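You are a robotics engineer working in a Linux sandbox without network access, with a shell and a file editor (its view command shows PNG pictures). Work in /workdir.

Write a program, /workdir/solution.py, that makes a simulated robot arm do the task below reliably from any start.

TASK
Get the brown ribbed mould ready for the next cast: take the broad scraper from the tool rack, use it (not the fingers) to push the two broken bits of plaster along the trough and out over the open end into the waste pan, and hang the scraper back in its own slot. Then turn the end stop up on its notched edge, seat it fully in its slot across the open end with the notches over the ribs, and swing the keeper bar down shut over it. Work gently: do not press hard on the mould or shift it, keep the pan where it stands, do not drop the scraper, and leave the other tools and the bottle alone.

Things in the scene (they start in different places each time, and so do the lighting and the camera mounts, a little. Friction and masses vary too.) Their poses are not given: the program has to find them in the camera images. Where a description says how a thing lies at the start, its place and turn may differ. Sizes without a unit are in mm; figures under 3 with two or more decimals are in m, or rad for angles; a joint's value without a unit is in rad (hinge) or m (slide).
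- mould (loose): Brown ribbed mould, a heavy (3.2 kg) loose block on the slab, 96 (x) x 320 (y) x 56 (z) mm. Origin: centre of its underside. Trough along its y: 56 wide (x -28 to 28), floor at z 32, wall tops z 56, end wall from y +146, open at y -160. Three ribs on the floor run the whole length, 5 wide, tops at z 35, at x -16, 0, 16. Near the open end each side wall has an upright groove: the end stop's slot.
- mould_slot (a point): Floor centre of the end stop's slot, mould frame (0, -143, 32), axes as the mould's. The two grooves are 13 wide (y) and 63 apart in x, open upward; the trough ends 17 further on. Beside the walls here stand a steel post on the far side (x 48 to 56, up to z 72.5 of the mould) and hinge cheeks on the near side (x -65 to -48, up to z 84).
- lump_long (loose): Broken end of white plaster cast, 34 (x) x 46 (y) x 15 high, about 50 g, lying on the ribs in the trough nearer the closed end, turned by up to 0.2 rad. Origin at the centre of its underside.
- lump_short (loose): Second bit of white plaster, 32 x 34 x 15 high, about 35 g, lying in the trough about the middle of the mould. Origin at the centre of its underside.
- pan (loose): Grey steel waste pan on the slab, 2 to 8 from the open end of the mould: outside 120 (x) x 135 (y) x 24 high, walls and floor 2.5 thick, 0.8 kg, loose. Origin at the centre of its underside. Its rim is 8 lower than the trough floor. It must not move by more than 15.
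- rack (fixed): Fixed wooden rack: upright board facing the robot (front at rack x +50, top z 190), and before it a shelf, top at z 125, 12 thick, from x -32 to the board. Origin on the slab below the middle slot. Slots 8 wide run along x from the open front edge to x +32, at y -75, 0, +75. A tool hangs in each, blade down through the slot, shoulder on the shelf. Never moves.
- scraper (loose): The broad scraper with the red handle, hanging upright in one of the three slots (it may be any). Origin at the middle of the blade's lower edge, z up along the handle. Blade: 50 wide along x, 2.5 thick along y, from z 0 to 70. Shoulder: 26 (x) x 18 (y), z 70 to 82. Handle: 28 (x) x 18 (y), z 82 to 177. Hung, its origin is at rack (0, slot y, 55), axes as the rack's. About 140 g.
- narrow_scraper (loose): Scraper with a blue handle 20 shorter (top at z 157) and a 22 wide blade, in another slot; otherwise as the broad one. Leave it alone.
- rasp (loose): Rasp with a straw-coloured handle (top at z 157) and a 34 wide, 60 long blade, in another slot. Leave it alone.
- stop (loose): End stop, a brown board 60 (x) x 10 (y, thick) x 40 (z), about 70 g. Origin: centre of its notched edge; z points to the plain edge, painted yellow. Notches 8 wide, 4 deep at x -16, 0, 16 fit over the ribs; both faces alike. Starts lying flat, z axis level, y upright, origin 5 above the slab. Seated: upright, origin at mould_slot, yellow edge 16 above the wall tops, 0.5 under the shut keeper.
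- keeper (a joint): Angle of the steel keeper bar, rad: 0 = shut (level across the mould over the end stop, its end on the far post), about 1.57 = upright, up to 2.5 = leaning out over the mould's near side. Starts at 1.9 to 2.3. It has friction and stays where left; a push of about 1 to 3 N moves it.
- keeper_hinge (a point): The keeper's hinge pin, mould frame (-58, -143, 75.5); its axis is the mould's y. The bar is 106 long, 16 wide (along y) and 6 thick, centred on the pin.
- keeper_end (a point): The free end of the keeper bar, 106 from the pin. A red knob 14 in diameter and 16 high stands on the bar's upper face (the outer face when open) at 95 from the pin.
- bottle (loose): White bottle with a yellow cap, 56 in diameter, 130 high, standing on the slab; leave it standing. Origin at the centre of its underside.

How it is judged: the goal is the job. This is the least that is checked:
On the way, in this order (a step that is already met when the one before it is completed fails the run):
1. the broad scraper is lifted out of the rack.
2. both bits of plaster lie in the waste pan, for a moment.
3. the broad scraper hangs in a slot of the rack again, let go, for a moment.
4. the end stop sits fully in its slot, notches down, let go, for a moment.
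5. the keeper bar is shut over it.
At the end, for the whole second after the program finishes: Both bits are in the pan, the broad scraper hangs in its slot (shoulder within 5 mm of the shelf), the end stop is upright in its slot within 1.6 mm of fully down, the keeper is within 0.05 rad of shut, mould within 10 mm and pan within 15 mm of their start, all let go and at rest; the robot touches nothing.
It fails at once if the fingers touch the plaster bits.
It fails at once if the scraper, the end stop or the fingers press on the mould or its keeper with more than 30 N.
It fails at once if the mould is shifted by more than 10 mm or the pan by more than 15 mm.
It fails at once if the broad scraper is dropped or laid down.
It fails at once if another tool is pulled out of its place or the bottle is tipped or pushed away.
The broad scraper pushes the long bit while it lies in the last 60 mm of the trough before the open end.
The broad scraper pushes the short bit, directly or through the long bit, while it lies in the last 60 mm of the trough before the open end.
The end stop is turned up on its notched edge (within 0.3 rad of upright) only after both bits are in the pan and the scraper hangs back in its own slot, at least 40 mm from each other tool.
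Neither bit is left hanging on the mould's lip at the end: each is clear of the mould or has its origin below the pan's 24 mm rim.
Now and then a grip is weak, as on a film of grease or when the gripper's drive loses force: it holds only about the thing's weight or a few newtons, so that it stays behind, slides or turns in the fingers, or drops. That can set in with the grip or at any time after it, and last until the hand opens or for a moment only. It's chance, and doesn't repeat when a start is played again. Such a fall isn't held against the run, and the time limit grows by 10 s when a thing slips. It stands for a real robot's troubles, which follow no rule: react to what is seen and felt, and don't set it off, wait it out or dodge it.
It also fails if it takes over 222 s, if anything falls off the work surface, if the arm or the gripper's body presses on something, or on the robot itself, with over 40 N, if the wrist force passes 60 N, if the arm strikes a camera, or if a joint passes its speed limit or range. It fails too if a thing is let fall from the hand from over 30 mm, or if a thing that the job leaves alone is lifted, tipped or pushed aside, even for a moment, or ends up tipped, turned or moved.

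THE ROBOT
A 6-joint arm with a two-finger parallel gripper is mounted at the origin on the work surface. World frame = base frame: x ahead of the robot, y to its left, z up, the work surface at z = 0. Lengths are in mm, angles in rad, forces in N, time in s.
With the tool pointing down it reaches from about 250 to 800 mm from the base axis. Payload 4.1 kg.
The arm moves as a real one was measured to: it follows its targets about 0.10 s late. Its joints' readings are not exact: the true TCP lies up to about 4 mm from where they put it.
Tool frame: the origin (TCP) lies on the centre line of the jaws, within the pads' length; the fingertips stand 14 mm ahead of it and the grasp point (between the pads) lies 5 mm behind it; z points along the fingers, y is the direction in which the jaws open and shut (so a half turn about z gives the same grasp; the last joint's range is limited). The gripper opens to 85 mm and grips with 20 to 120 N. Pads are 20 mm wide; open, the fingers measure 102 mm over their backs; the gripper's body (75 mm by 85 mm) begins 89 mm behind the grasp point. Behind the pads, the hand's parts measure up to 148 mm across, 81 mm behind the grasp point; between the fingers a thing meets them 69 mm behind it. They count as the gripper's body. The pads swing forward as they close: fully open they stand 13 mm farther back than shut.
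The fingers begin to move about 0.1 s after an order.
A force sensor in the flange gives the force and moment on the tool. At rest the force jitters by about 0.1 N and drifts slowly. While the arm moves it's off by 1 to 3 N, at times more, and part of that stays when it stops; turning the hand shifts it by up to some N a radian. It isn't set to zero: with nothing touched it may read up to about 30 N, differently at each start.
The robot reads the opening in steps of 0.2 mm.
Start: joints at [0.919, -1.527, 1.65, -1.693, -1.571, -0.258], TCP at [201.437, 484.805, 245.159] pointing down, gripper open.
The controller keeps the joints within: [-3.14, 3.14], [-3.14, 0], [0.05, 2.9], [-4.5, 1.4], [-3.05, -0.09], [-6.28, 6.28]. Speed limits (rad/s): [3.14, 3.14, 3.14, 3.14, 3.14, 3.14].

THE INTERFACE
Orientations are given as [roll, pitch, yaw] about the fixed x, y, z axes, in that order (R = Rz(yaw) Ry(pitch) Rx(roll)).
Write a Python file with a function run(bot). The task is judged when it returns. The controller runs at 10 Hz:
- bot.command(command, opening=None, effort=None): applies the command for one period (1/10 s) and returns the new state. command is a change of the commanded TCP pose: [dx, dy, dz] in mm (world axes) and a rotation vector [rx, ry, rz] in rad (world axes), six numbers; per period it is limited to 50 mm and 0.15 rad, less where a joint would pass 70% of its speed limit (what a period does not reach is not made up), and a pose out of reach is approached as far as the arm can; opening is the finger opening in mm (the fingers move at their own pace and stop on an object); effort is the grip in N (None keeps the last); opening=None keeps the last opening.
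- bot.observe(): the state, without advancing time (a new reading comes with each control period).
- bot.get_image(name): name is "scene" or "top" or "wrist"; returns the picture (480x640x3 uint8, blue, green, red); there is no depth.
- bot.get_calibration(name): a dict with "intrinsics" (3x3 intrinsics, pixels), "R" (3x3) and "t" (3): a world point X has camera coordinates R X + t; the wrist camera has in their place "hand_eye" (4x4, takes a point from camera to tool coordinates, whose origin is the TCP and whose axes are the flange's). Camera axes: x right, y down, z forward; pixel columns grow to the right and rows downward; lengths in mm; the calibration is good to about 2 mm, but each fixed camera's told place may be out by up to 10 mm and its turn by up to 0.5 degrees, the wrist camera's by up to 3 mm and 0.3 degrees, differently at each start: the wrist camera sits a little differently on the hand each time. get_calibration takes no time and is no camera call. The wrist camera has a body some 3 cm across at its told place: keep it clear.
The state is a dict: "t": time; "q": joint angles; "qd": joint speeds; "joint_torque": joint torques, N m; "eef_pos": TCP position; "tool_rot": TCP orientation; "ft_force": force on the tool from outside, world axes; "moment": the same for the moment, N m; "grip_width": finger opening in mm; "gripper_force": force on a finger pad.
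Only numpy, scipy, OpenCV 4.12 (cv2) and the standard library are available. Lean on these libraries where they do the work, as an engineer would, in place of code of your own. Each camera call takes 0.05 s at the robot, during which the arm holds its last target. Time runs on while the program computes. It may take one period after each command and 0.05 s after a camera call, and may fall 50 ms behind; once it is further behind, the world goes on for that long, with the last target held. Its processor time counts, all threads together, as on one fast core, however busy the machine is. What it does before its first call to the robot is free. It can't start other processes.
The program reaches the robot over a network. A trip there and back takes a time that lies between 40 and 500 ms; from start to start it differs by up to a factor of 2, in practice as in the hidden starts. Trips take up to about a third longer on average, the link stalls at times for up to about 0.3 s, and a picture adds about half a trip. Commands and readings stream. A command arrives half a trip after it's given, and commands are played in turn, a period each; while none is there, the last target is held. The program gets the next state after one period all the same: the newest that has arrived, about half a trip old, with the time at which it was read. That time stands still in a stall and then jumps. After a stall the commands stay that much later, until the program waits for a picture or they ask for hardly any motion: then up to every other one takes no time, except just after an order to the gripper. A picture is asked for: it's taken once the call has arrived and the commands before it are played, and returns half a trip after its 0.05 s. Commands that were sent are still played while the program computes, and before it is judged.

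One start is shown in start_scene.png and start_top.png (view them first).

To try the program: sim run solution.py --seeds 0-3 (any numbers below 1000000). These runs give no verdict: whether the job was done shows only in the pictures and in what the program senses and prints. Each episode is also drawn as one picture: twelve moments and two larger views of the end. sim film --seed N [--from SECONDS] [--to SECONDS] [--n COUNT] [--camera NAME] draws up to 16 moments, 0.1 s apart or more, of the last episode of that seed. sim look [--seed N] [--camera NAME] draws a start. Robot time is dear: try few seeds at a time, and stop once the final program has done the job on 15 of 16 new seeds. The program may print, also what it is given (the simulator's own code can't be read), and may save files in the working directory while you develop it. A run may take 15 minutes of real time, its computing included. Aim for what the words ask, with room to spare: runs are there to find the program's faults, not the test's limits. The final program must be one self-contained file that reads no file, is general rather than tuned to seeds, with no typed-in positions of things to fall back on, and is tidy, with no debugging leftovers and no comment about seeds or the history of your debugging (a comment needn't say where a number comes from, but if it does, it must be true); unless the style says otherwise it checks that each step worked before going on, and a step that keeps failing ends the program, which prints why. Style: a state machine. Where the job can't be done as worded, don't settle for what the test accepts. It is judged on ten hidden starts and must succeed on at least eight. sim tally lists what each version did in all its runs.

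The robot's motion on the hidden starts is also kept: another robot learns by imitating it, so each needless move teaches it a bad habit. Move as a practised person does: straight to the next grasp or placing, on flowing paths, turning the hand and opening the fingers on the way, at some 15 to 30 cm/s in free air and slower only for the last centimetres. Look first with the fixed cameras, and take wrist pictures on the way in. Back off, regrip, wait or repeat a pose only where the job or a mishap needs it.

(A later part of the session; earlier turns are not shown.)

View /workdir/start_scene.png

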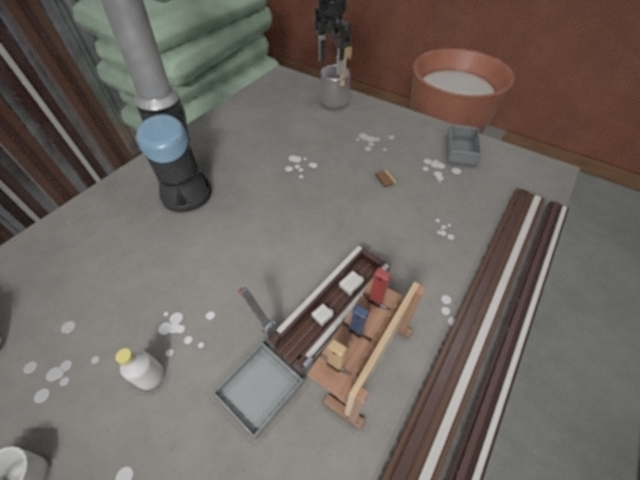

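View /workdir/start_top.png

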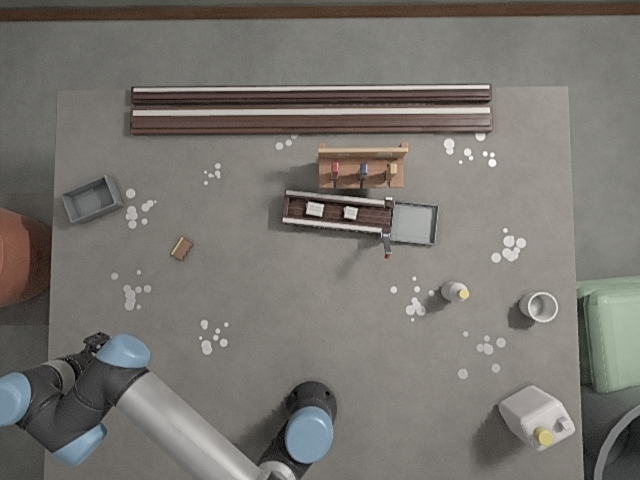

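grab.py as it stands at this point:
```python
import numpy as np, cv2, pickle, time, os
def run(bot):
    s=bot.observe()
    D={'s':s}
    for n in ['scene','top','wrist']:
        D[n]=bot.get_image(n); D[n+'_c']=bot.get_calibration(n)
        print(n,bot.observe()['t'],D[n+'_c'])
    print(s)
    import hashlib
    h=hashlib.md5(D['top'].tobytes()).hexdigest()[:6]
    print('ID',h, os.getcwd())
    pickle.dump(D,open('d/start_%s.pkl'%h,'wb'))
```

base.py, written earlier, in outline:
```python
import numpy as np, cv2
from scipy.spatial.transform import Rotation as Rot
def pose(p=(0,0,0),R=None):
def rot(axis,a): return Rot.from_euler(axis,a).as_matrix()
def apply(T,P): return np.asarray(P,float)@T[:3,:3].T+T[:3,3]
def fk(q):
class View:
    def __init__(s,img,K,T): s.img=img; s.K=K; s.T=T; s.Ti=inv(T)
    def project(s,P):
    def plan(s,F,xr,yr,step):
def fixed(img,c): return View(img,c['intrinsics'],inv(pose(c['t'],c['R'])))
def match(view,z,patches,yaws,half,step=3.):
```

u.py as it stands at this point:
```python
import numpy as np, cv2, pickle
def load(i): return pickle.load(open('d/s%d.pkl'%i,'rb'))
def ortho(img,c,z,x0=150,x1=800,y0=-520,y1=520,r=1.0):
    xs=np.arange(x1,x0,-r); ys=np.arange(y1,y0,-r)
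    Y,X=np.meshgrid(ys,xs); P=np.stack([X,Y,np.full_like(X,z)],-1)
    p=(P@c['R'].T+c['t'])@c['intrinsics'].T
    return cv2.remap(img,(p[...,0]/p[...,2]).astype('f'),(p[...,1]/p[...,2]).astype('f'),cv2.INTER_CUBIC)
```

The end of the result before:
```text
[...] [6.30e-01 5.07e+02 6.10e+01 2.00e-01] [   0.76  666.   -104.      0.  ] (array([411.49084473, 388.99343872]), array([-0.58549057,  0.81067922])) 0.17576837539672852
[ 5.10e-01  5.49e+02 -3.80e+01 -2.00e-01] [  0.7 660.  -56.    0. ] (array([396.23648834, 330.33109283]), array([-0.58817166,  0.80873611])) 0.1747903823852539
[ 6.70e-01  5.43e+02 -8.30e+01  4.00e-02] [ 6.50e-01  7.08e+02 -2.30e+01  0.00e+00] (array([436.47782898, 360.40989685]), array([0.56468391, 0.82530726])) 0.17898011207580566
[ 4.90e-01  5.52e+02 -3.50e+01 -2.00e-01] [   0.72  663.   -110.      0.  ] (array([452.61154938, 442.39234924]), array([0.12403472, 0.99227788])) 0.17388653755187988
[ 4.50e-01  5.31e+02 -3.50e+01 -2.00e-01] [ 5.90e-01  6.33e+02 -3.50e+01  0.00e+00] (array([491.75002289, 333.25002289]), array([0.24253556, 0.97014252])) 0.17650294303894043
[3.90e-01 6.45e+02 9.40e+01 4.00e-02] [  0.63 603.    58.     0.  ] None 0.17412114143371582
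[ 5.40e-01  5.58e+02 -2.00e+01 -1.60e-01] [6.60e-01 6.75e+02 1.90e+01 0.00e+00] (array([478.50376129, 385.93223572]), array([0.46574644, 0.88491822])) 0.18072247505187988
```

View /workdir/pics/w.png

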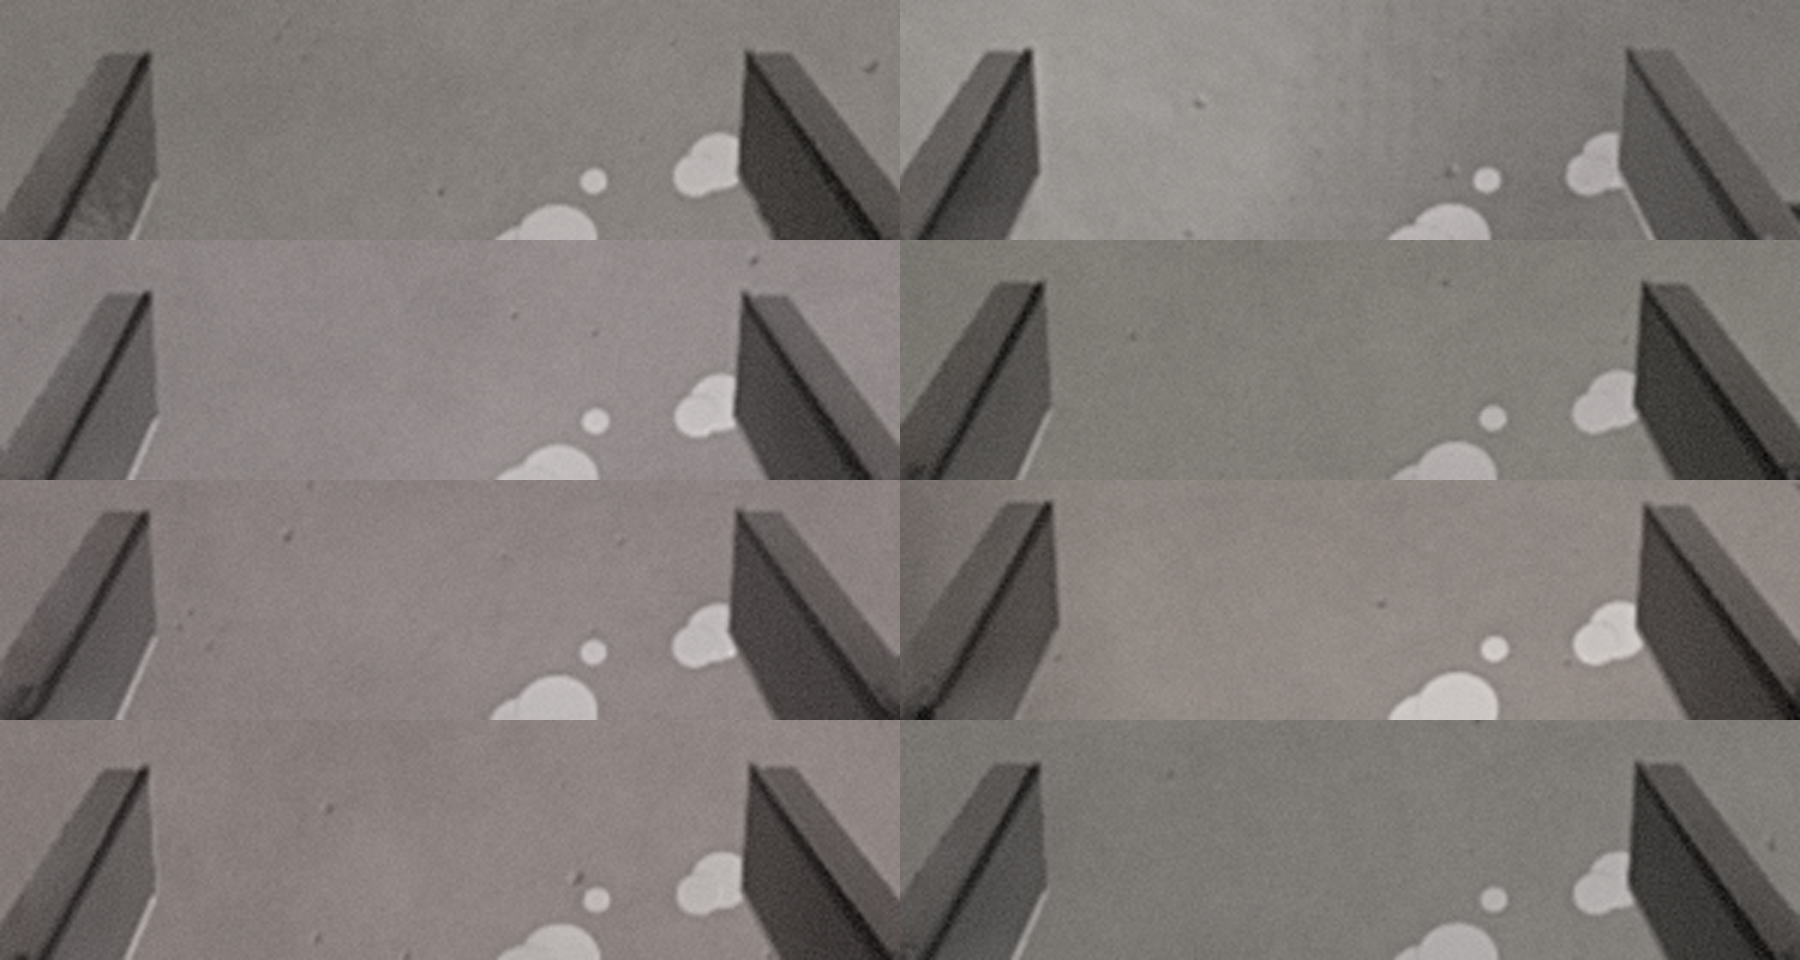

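```bash
cd /workdir; cat base.py > survey.py; cat >> survey.py <<'E'
import pickle
def run(bot):
    s=bot.observe(); cur=[pose(s['eef_pos'],rot('xyz',s['tool_rot']))]
    D={'pics':[],'log':[]}
    D['top']=bot.get_image('top'); D['top_c']=bot.get_calibration('top'); D['wrist_c']=bot.get_calibration('wrist')
    v=fixed(D['top'],D['top_c'])
    m=match(v,56,MP,np.arange(-.4,.41,.04),(114,180)); r=match(v,125,RP,[0],(99,141)); sp,sd=stop0(v)
    M=pose((m[1],m[2],0),rot('z',m[3])); K=pose((r[1],r[2],0)); S=pose((*sp,0),rot('z',np.arctan2(-sd[0],sd[1])))
    D.update(M=M,K=K,S=S)
    def step(T,o=None):
        c=cur[0]; s=bot.command(list(T[:3,3]-c[:3,3])+list(Rot.from_matrix(T[:3,:3]@c[:3,:3].T).as_rotvec()),o); cur[0]=T; D['log'].append((T,s)); return s
    def go(T,o=None):
        A=cur[0]; d=T[:3,3]-A[:3,3]; w=Rot.from_matrix(T[:3,:3]@A[:3,:3].T).as_rotvec()
        n=int(max(np.linalg.norm(d)/18,np.linalg.norm(w)/.08))+4
        for i in range(1,n+1):
            u=i/n; u=u*u*(3-2*u); step(pose(A[:3,3]+u*d,Rot.from_rotvec(u*w).as_matrix()@A[:3,:3]),o)
    def pic(n):
        step(cur[0]); t=bot.observe()['t']
        im=bot.get_image('wrist'); s=bot.observe(); e=[(s['eef_pos']-cur[0][:3,3]).round(2)]; t1=s['t']
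        im=bot.get_image('wrist'); s=bot.observe(); e.append((s['eef_pos']-cur[0][:3,3]).round(2))
        print(n,t,t1,s['t'],e,s['q'].round(2),s['ft_force'].round(1),s['grip_width']); D['pics'].append((n,im,s))
    down=lambda y: rot('xyz',[np.pi,0,y])
    pic('start')
    go(S@pose((0,50,60),rot('x',-np.pi/4)@down(-np.pi/2)),74); pic('stopA')
    go(pose((420,200,330),down(-1)))
    go(K@pose((0,0,290),down(0)),45); pic('rack0')
    go(M@pose((0,125,215),down(0))); pic('trough')
    go(M@pose((0,-170,230),down(0))); pic('pan')
    go(M@pose((0,-143,230),rot('x',np.pi/4)@down(-np.pi/2)),60)
    go(M@pose((0,-150,130),rot('x',np.pi/4)@down(-np.pi/2))); pic('slotA')
    go(M@pose((0,-143,240),rot('x',np.pi/4)@down(-np.pi/2)),0)
    go(M@pose((-100,-143,240),rot('y',-.4)@down(-np.pi/2))); pic('keep')
    go(pose((350,50,200),down(-np.pi/2)))
    for o,z in [(0,19),(72,11)]:
        go(pose((350,50,z+8),down(-np.pi/2)),o); go(pose((350,50,z),down(-np.pi/2)),o); pic('t'); f0=bot.observe()['ft_force']
        for i in range(70):
            s=step(pose((0,0,-.2))@cur[0]); f=s['ft_force']-f0
            if f[2]>4: break
        for i in range(8):
            print(round(s['t'],2),cur[0][2,3].round(2),s['eef_pos'].round(2),(s['ft_force']-f0).round(1)); s=step(cur[0])
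        go(pose((0,0,10))@cur[0])
    pickle.dump(D,open('d/v%d.pkl'%m[1],'wb'))
E
sim run survey.py --seeds 0-1; ls d pics; python3 -c "
import pickle,cv2,numpy as np
for k in (579,507):
  D=pickle.load(open('d/v%d.pkl'%k,'rb')); im=[cv2.resize(p[1],None,fx=1.4,fy=1.4) for p in D['pics'][1:7]]
  cv2.imwrite('pics/w%d.png'%k,np.vstack([np.hstack(im[i:i+2]) for i in range(0,6,2)]))"
```

View /workdir/pics/w579.png

View /workdir/pics/w507.png

```text
seed 0: ran (37.36 s, 0.14 s of it while the program computed)
  peaks (forces smoothed over 0.04 s; joint_speed as a share of its limit): {'wrist_N': 49.24, 'joint_speed': 0.34}
  printed:
    start 0.4167 0.6417 0.8583 [array([0.  , 0.01, 0.01]), array([-0.01,  0.01, -0.01])] [ 0.92 -1.53  1.65 -1.69 -1.57 -0.26] [  6.1  11.3 -19.3] 85.491
    stopA 4.1583 4.375 4.5833 [array([-0.  ,  0.01, -0.01]), array([0.01, 0.  , 0.  ])] [ 0.92 -0.96  1.53 -1.8  -2.3   2.05] [  7.9   4.5 -16.2] 73.89899999999999
    rack0 9.6917 9.9167 10.15 [array([-0.03,  0.01, -0.05]), array([-0.01,  0.01,  0.01])] [-0.33 -1.11  1.   -1.46 -1.57 -0.33] [  9.6   8.  -19.2] 44.919000000000004
    trough 11.65 11.8833 12.0917 [array([ 0.02, -0.  ,  0.05]), array([-0.  ,  0.  ,  0.01])] [-0.12 -1.33  1.5  -1.74 -1.57  0.04] [ 10.6   7.  -19.4] 44.919000000000004
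    pan 14.2 14.4167 14.65 [array([-0.  ,  0.03, -0.02]), array([-0.  ,  0.01,  0.01])] [-0.62 -1.35  1.49 -1.71 -1.57 -0.46] [  9.8   7.3 -19.6] 44.919000000000004
    slotA 18.15 18.375 18.5917 [array([-0.03,  0.03,  0.06]), array([-0.,  0.,  0.])] [-0.87 -1.07  1.45 -1.37 -1.01  0.69] [  5.6   3.5 -22.1] 60.03
    keep 21.0917 21.3167 21.5583 [array([0.05, 0.09, 0.06]), array([0.01, 0.02, 0.  ])] [-0.81 -1.85  2.09 -2.13 -1.33  0.96] [  5.7   2.5 -18.8] 0.0
    t 25.1417 25.5667 25.775 [array([-0.02,  0.02,  0.03]), array([-0.01,  0.01,  0.  ])] [-0.25 -1.7   2.47 -2.33 -1.57  1.32] [  6.3   2.4 -18.9] 0.0
    28.87 12.8 [350.04  50.    13.79] [-2.5  1.   6.4]
    28.98 12.8 [350.12  50.    13.73] [-6.9  1.7 16.5]
    29.07 12.8 [350.17  49.99  13.7 ] [-10.4   2.   24.2]
    29.18 12.8 [350.22  49.99  13.65] [-14.7   2.9  34. ]
    29.28 12.8 [350.28  49.98  13.61] [-18.9   3.5  43. ]
    29.38 12.8 [350.3   49.96  13.61] [-19.6   3.7  44.5]
    29.48 12.8 [350.3   49.97  13.61] [-19.7   3.9  44.8]
    29.57 12.8 [350.3   49.97  13.61] [-19.9   3.8  44.6]
    t 30.9667 31.2917 31.5 [array([-0.03,  0.01,  0.03]), array([-0.01,  0.01,  0.  ])] [-0.25 -1.68  2.48 -2.37 -1.57  1.32] [  6.5   2.3 -19.3] 72.036
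    34.7 4.6 [350.13  49.99   5.46] [-3.5  0.7  8.2]
    34.79 4.6 [350.23  49.98   5.39] [-5.6  1.3 12.8]
    34.9 4.6 [350.3   49.98   5.33] [-10.1   1.7  23.5]
    34.99 4.6 [350.35  49.96   5.28] [-12.9   2.8  31.9]
    35.1 4.6 [350.36  49.97   5.26] [-14.2   3.1  35. ]
    35.2 4.6 [350.37  49.97   5.27] [-14.4   3.1  34.7]
    35.29 4.6 [350.37  49.97   5.27] [-14.4   3.1  34.7]
    35.39 4.6 [350.37  49.97   5.27] [-14.4   3.   34.6]
seed 1: ran (36.3 s, 0.16 s of it while the program computed)
  peaks (forces smoothed over 0.04 s; joint_speed as a share of its limit): {'wrist_N': 29.33, 'joint_speed': 0.35}
  printed:
    start 0.3917 0.5833 0.8 [array([0., 0., 0.]), array([0., 0., 0.])] [ 0.92 -1.53  1.65 -1.69 -1.57 -0.26] [  1.8 -11.1  -5. ] 85.491
    stopA 3.9833 4.2083 4.4083 [array([ 0.  ,  0.  , -0.02]), array([ 0.  , -0.01,  0.  ])] [ 0.95 -1.01  1.62 -1.85 -2.3   2.04] [-4.5 -7.4 -6.7] 73.89899999999999
    rack0 9.3083 9.4917 9.6833 [array([-0.05,  0.01, -0.07]), array([ 0.  , -0.  , -0.01])] [-0.36 -1.16  1.08 -1.49 -1.57 -0.36] [ -2.  -10.9  -5.1] 44.919000000000004
    trough 12.0833 12.275 12.4583 [array([ 0.02, -0.03,  0.03]), array([-0.01, -0.  , -0.01])] [ 0.1  -1.54  1.74 -1.77 -1.57 -0.1 ] [ -1.2 -11.8  -4.8] 44.919000000000004
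    pan 14.5417 14.7583 14.9417 [array([-0.02,  0.04, -0.03]), array([ 0., -0., -0.])] [-0.44 -1.46  1.62 -1.73 -1.57 -0.64] [ -1.3 -10.8  -5. ] 44.919000000000004
    slotA 18.4333 18.6583 18.8333 [array([-0.04,  0.03,  0.06]), array([-0., -0., -0.])] [-0.67 -1.11  1.49 -1.29 -1.1   0.53] [-2.9 -9.3 -4.3] 60.03
    keep 21.3333 21.5167 21.7167 [array([0.04, 0.07, 0.07]), array([0.  , 0.01, 0.02])] [-0.75 -1.96  2.14 -1.98 -1.25  0.66] [-3.6 -7.3 -6.2] 0.0
    t 24.8167 25.0 25.2083 [array([-0.02, -0.  ,  0.05]), array([-0.01, -0.  , -0.  ])] [-0.25 -1.7   2.47 -2.33 -1.57  1.32] [-2.6 -6.8 -4.5] 0.0
    28.11 13.2 [350.02  50.    13.79] [-1.6  0.5  4.4]
    28.21 13.2 [350.11  49.98  13.75] [-5.3  1.6 13.5]
    28.31 13.2 [350.16  49.98  13.7 ] [-9.6  2.3 22.6]
    28.41 13.2 [350.19  49.98  13.69] [-11.2   2.5  26.5]
    28.51 13.2 [350.19  49.98  13.69] [-11.5   2.2  26.6]
    28.6 13.2 [350.19  49.97  13.69] [-11.4   2.2  26.7]
    28.7 13.2 [350.2   49.97  13.7 ] [-11.4   2.2  26.3]
    28.81 13.2 [350.19  49.98  13.69] [-11.5   2.1  26.5]
    t 30.2 30.5 30.7 [array([-0.03,  0.  ,  0.02]), array([-0.01,  0.01, -0.  ])] [-0.25 -1.68  2.48 -2.37 -1.57  1.32] [-2.5 -6.  -4.8] 72.036
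    33.7 5.0 [350.09  49.99   5.48] [-3.  -0.1  5.7]
    33.79 5.0 [350.19  49.98   5.42] [-4.8  0.1 10.4]
    33.9 5.0 [350.26  49.97   5.36] [-7.5  0.7 15.8]
    33.99 5.0 [350.26  49.97   5.36] [-7.5  0.5 16.1]
    34.09 5.0 [350.26  49.98   5.36] [-7.8  0.4 16. ]
    34.2 5.0 [350.26  49.97   5.36] [-7.8  0.6 15.8]
    34.3 5.0 [350.26  49.97   5.36] [-7.9  0.6 15.9]
    34.4 5.0 [350.25  49.97   5.35] [-7.6  0.6 15.6]
seed 0 drawn, picture: /workdir/pics/film_10_0.png
seed 1 drawn, picture: /workdir/pics/film_10_1.png
2 run
d:
s0.pkl
s1.pkl
s2.pkl
s3.pkl
s4.pkl
s5.pkl
s6.pkl
s7.pkl
v507.pkl
v579.pkl

pics:
film_10_0.png
film_10_1.png
look_1.png
scene.png
top.png
w.png
```

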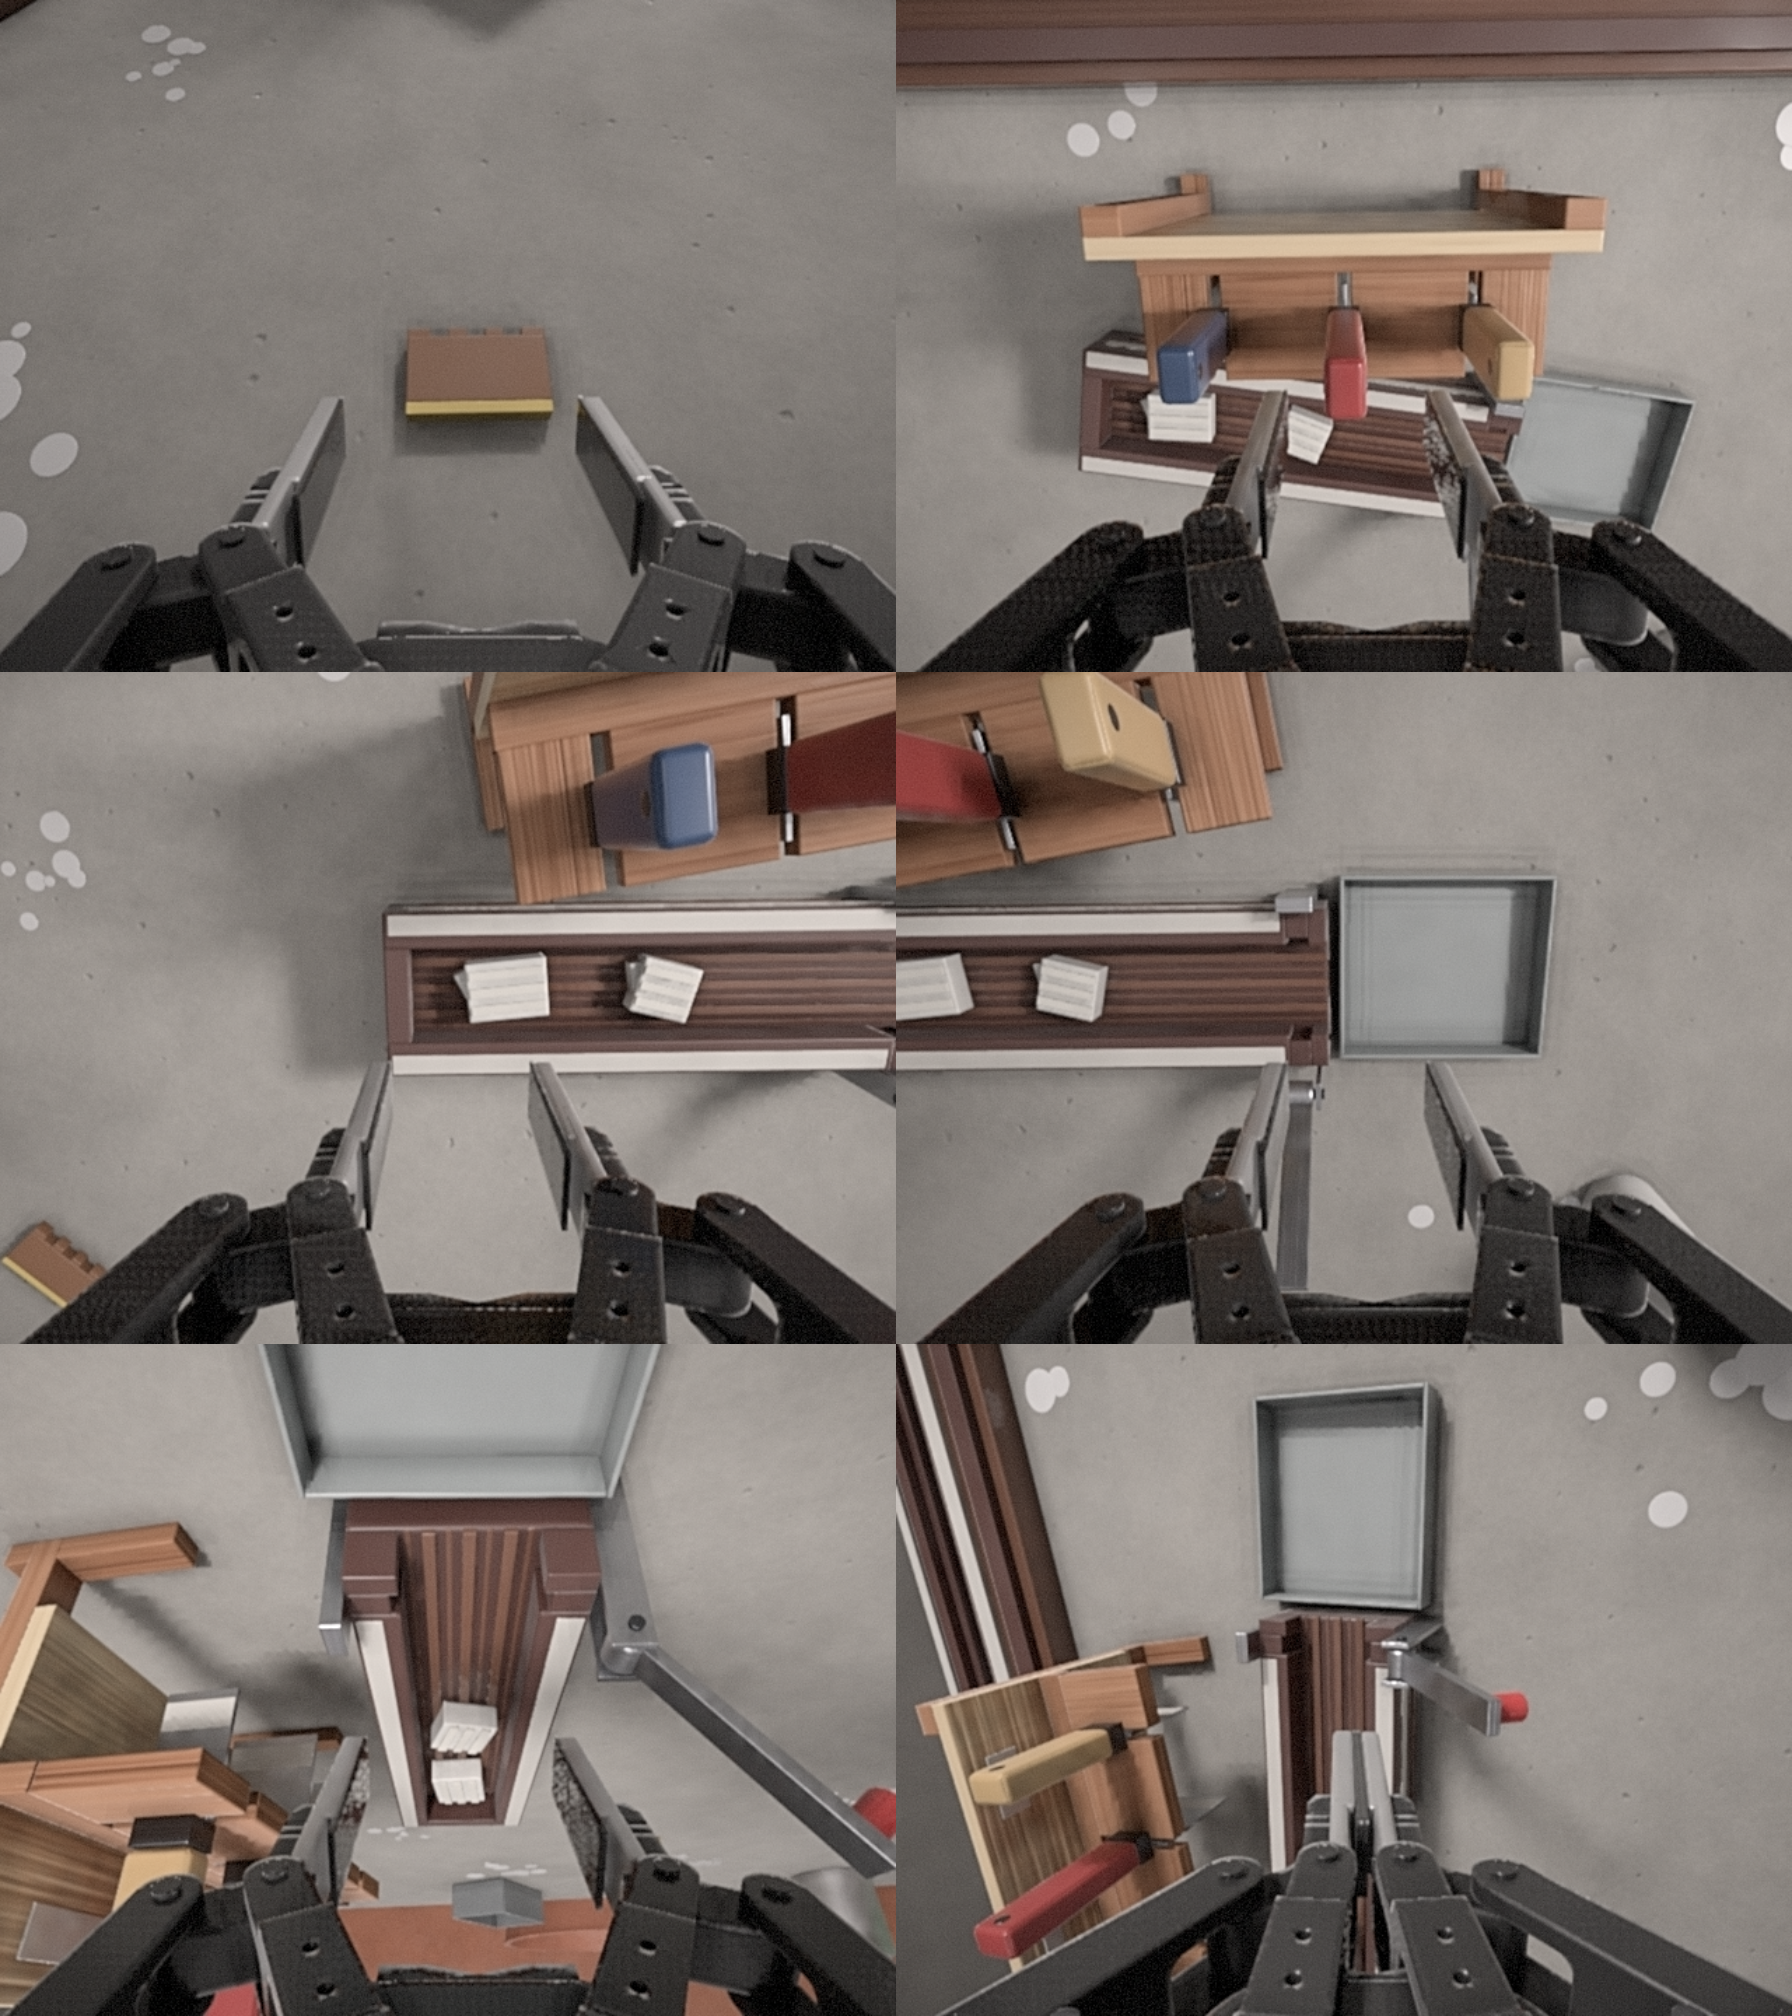

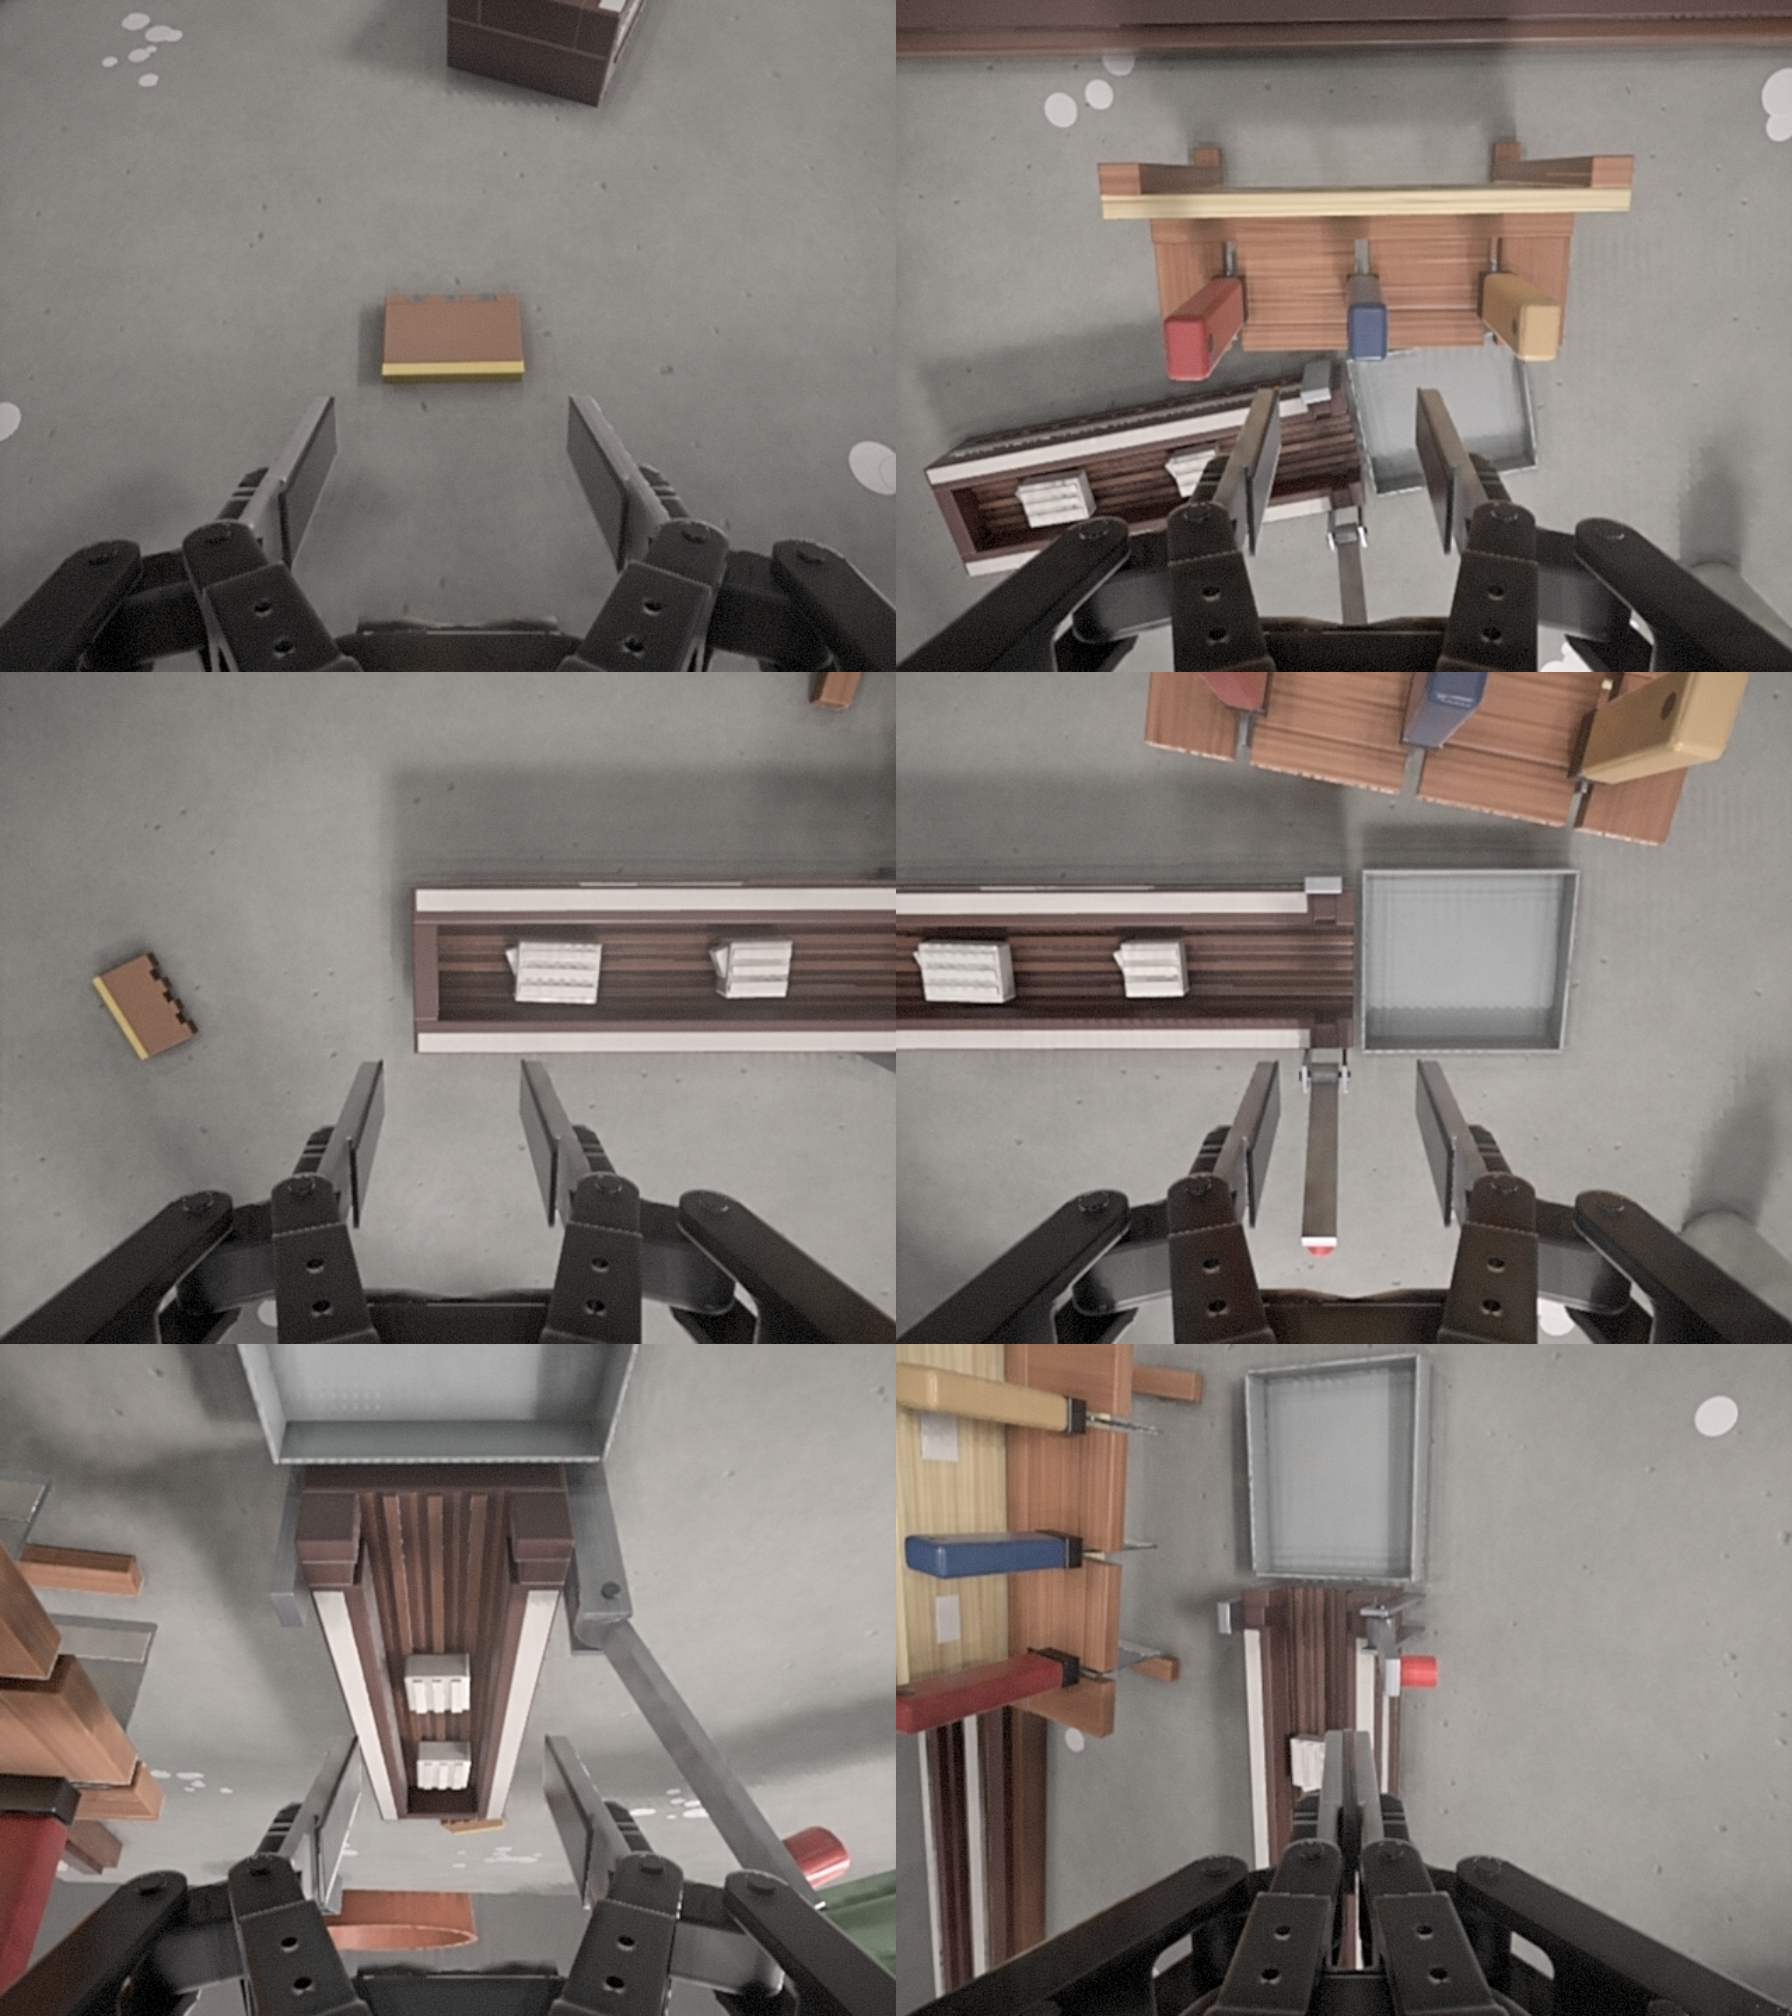

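```bash
cd /workdir; sim run grab.py --seeds 8-27 > grab.log; i=8; for h in $(grep -E "ID" grab.log | awk '{print $2}'); do mv d/start_$h.pkl d/s$i.pkl; i=$((i+1)); done
python3 -c "
from base import *; from u import *
im=[ortho(load(i)['top'],load(i)['top_c'],56,x0=250,x1=820,y0=-480,y1=560,r=2.2) for i in range(28)]
cv2.imwrite('pics/top.png',np.vstack([np.hstack(im[i:i+4]) for i in range(0,28,4)]))
D=load(0); s=D['s']; w=View(D['wrist'],D['wrist_c']['intrinsics'],pose(s['eef_pos'],rot('xyz',s['tool_rot']))@D['wrist_c']['hand_eye']); sc=fixed(D['scene'],D['scene_c'])
def tri(a,b):
  X=cv2.triangulatePoints(w.K@w.Ti[:3],sc.K@sc.Ti[:3],np.array(a,float),np.array(b,float)); return (X[:3]/X[3]).ravel()
print(tri((177,63),(356,31)),tri((60,30),(344,57)))
"
```

View /workdir/pics/top.png

```text
[194.20700644 590.23466306 277.32138987] [109.40368769 663.99778092 146.49738157]
```

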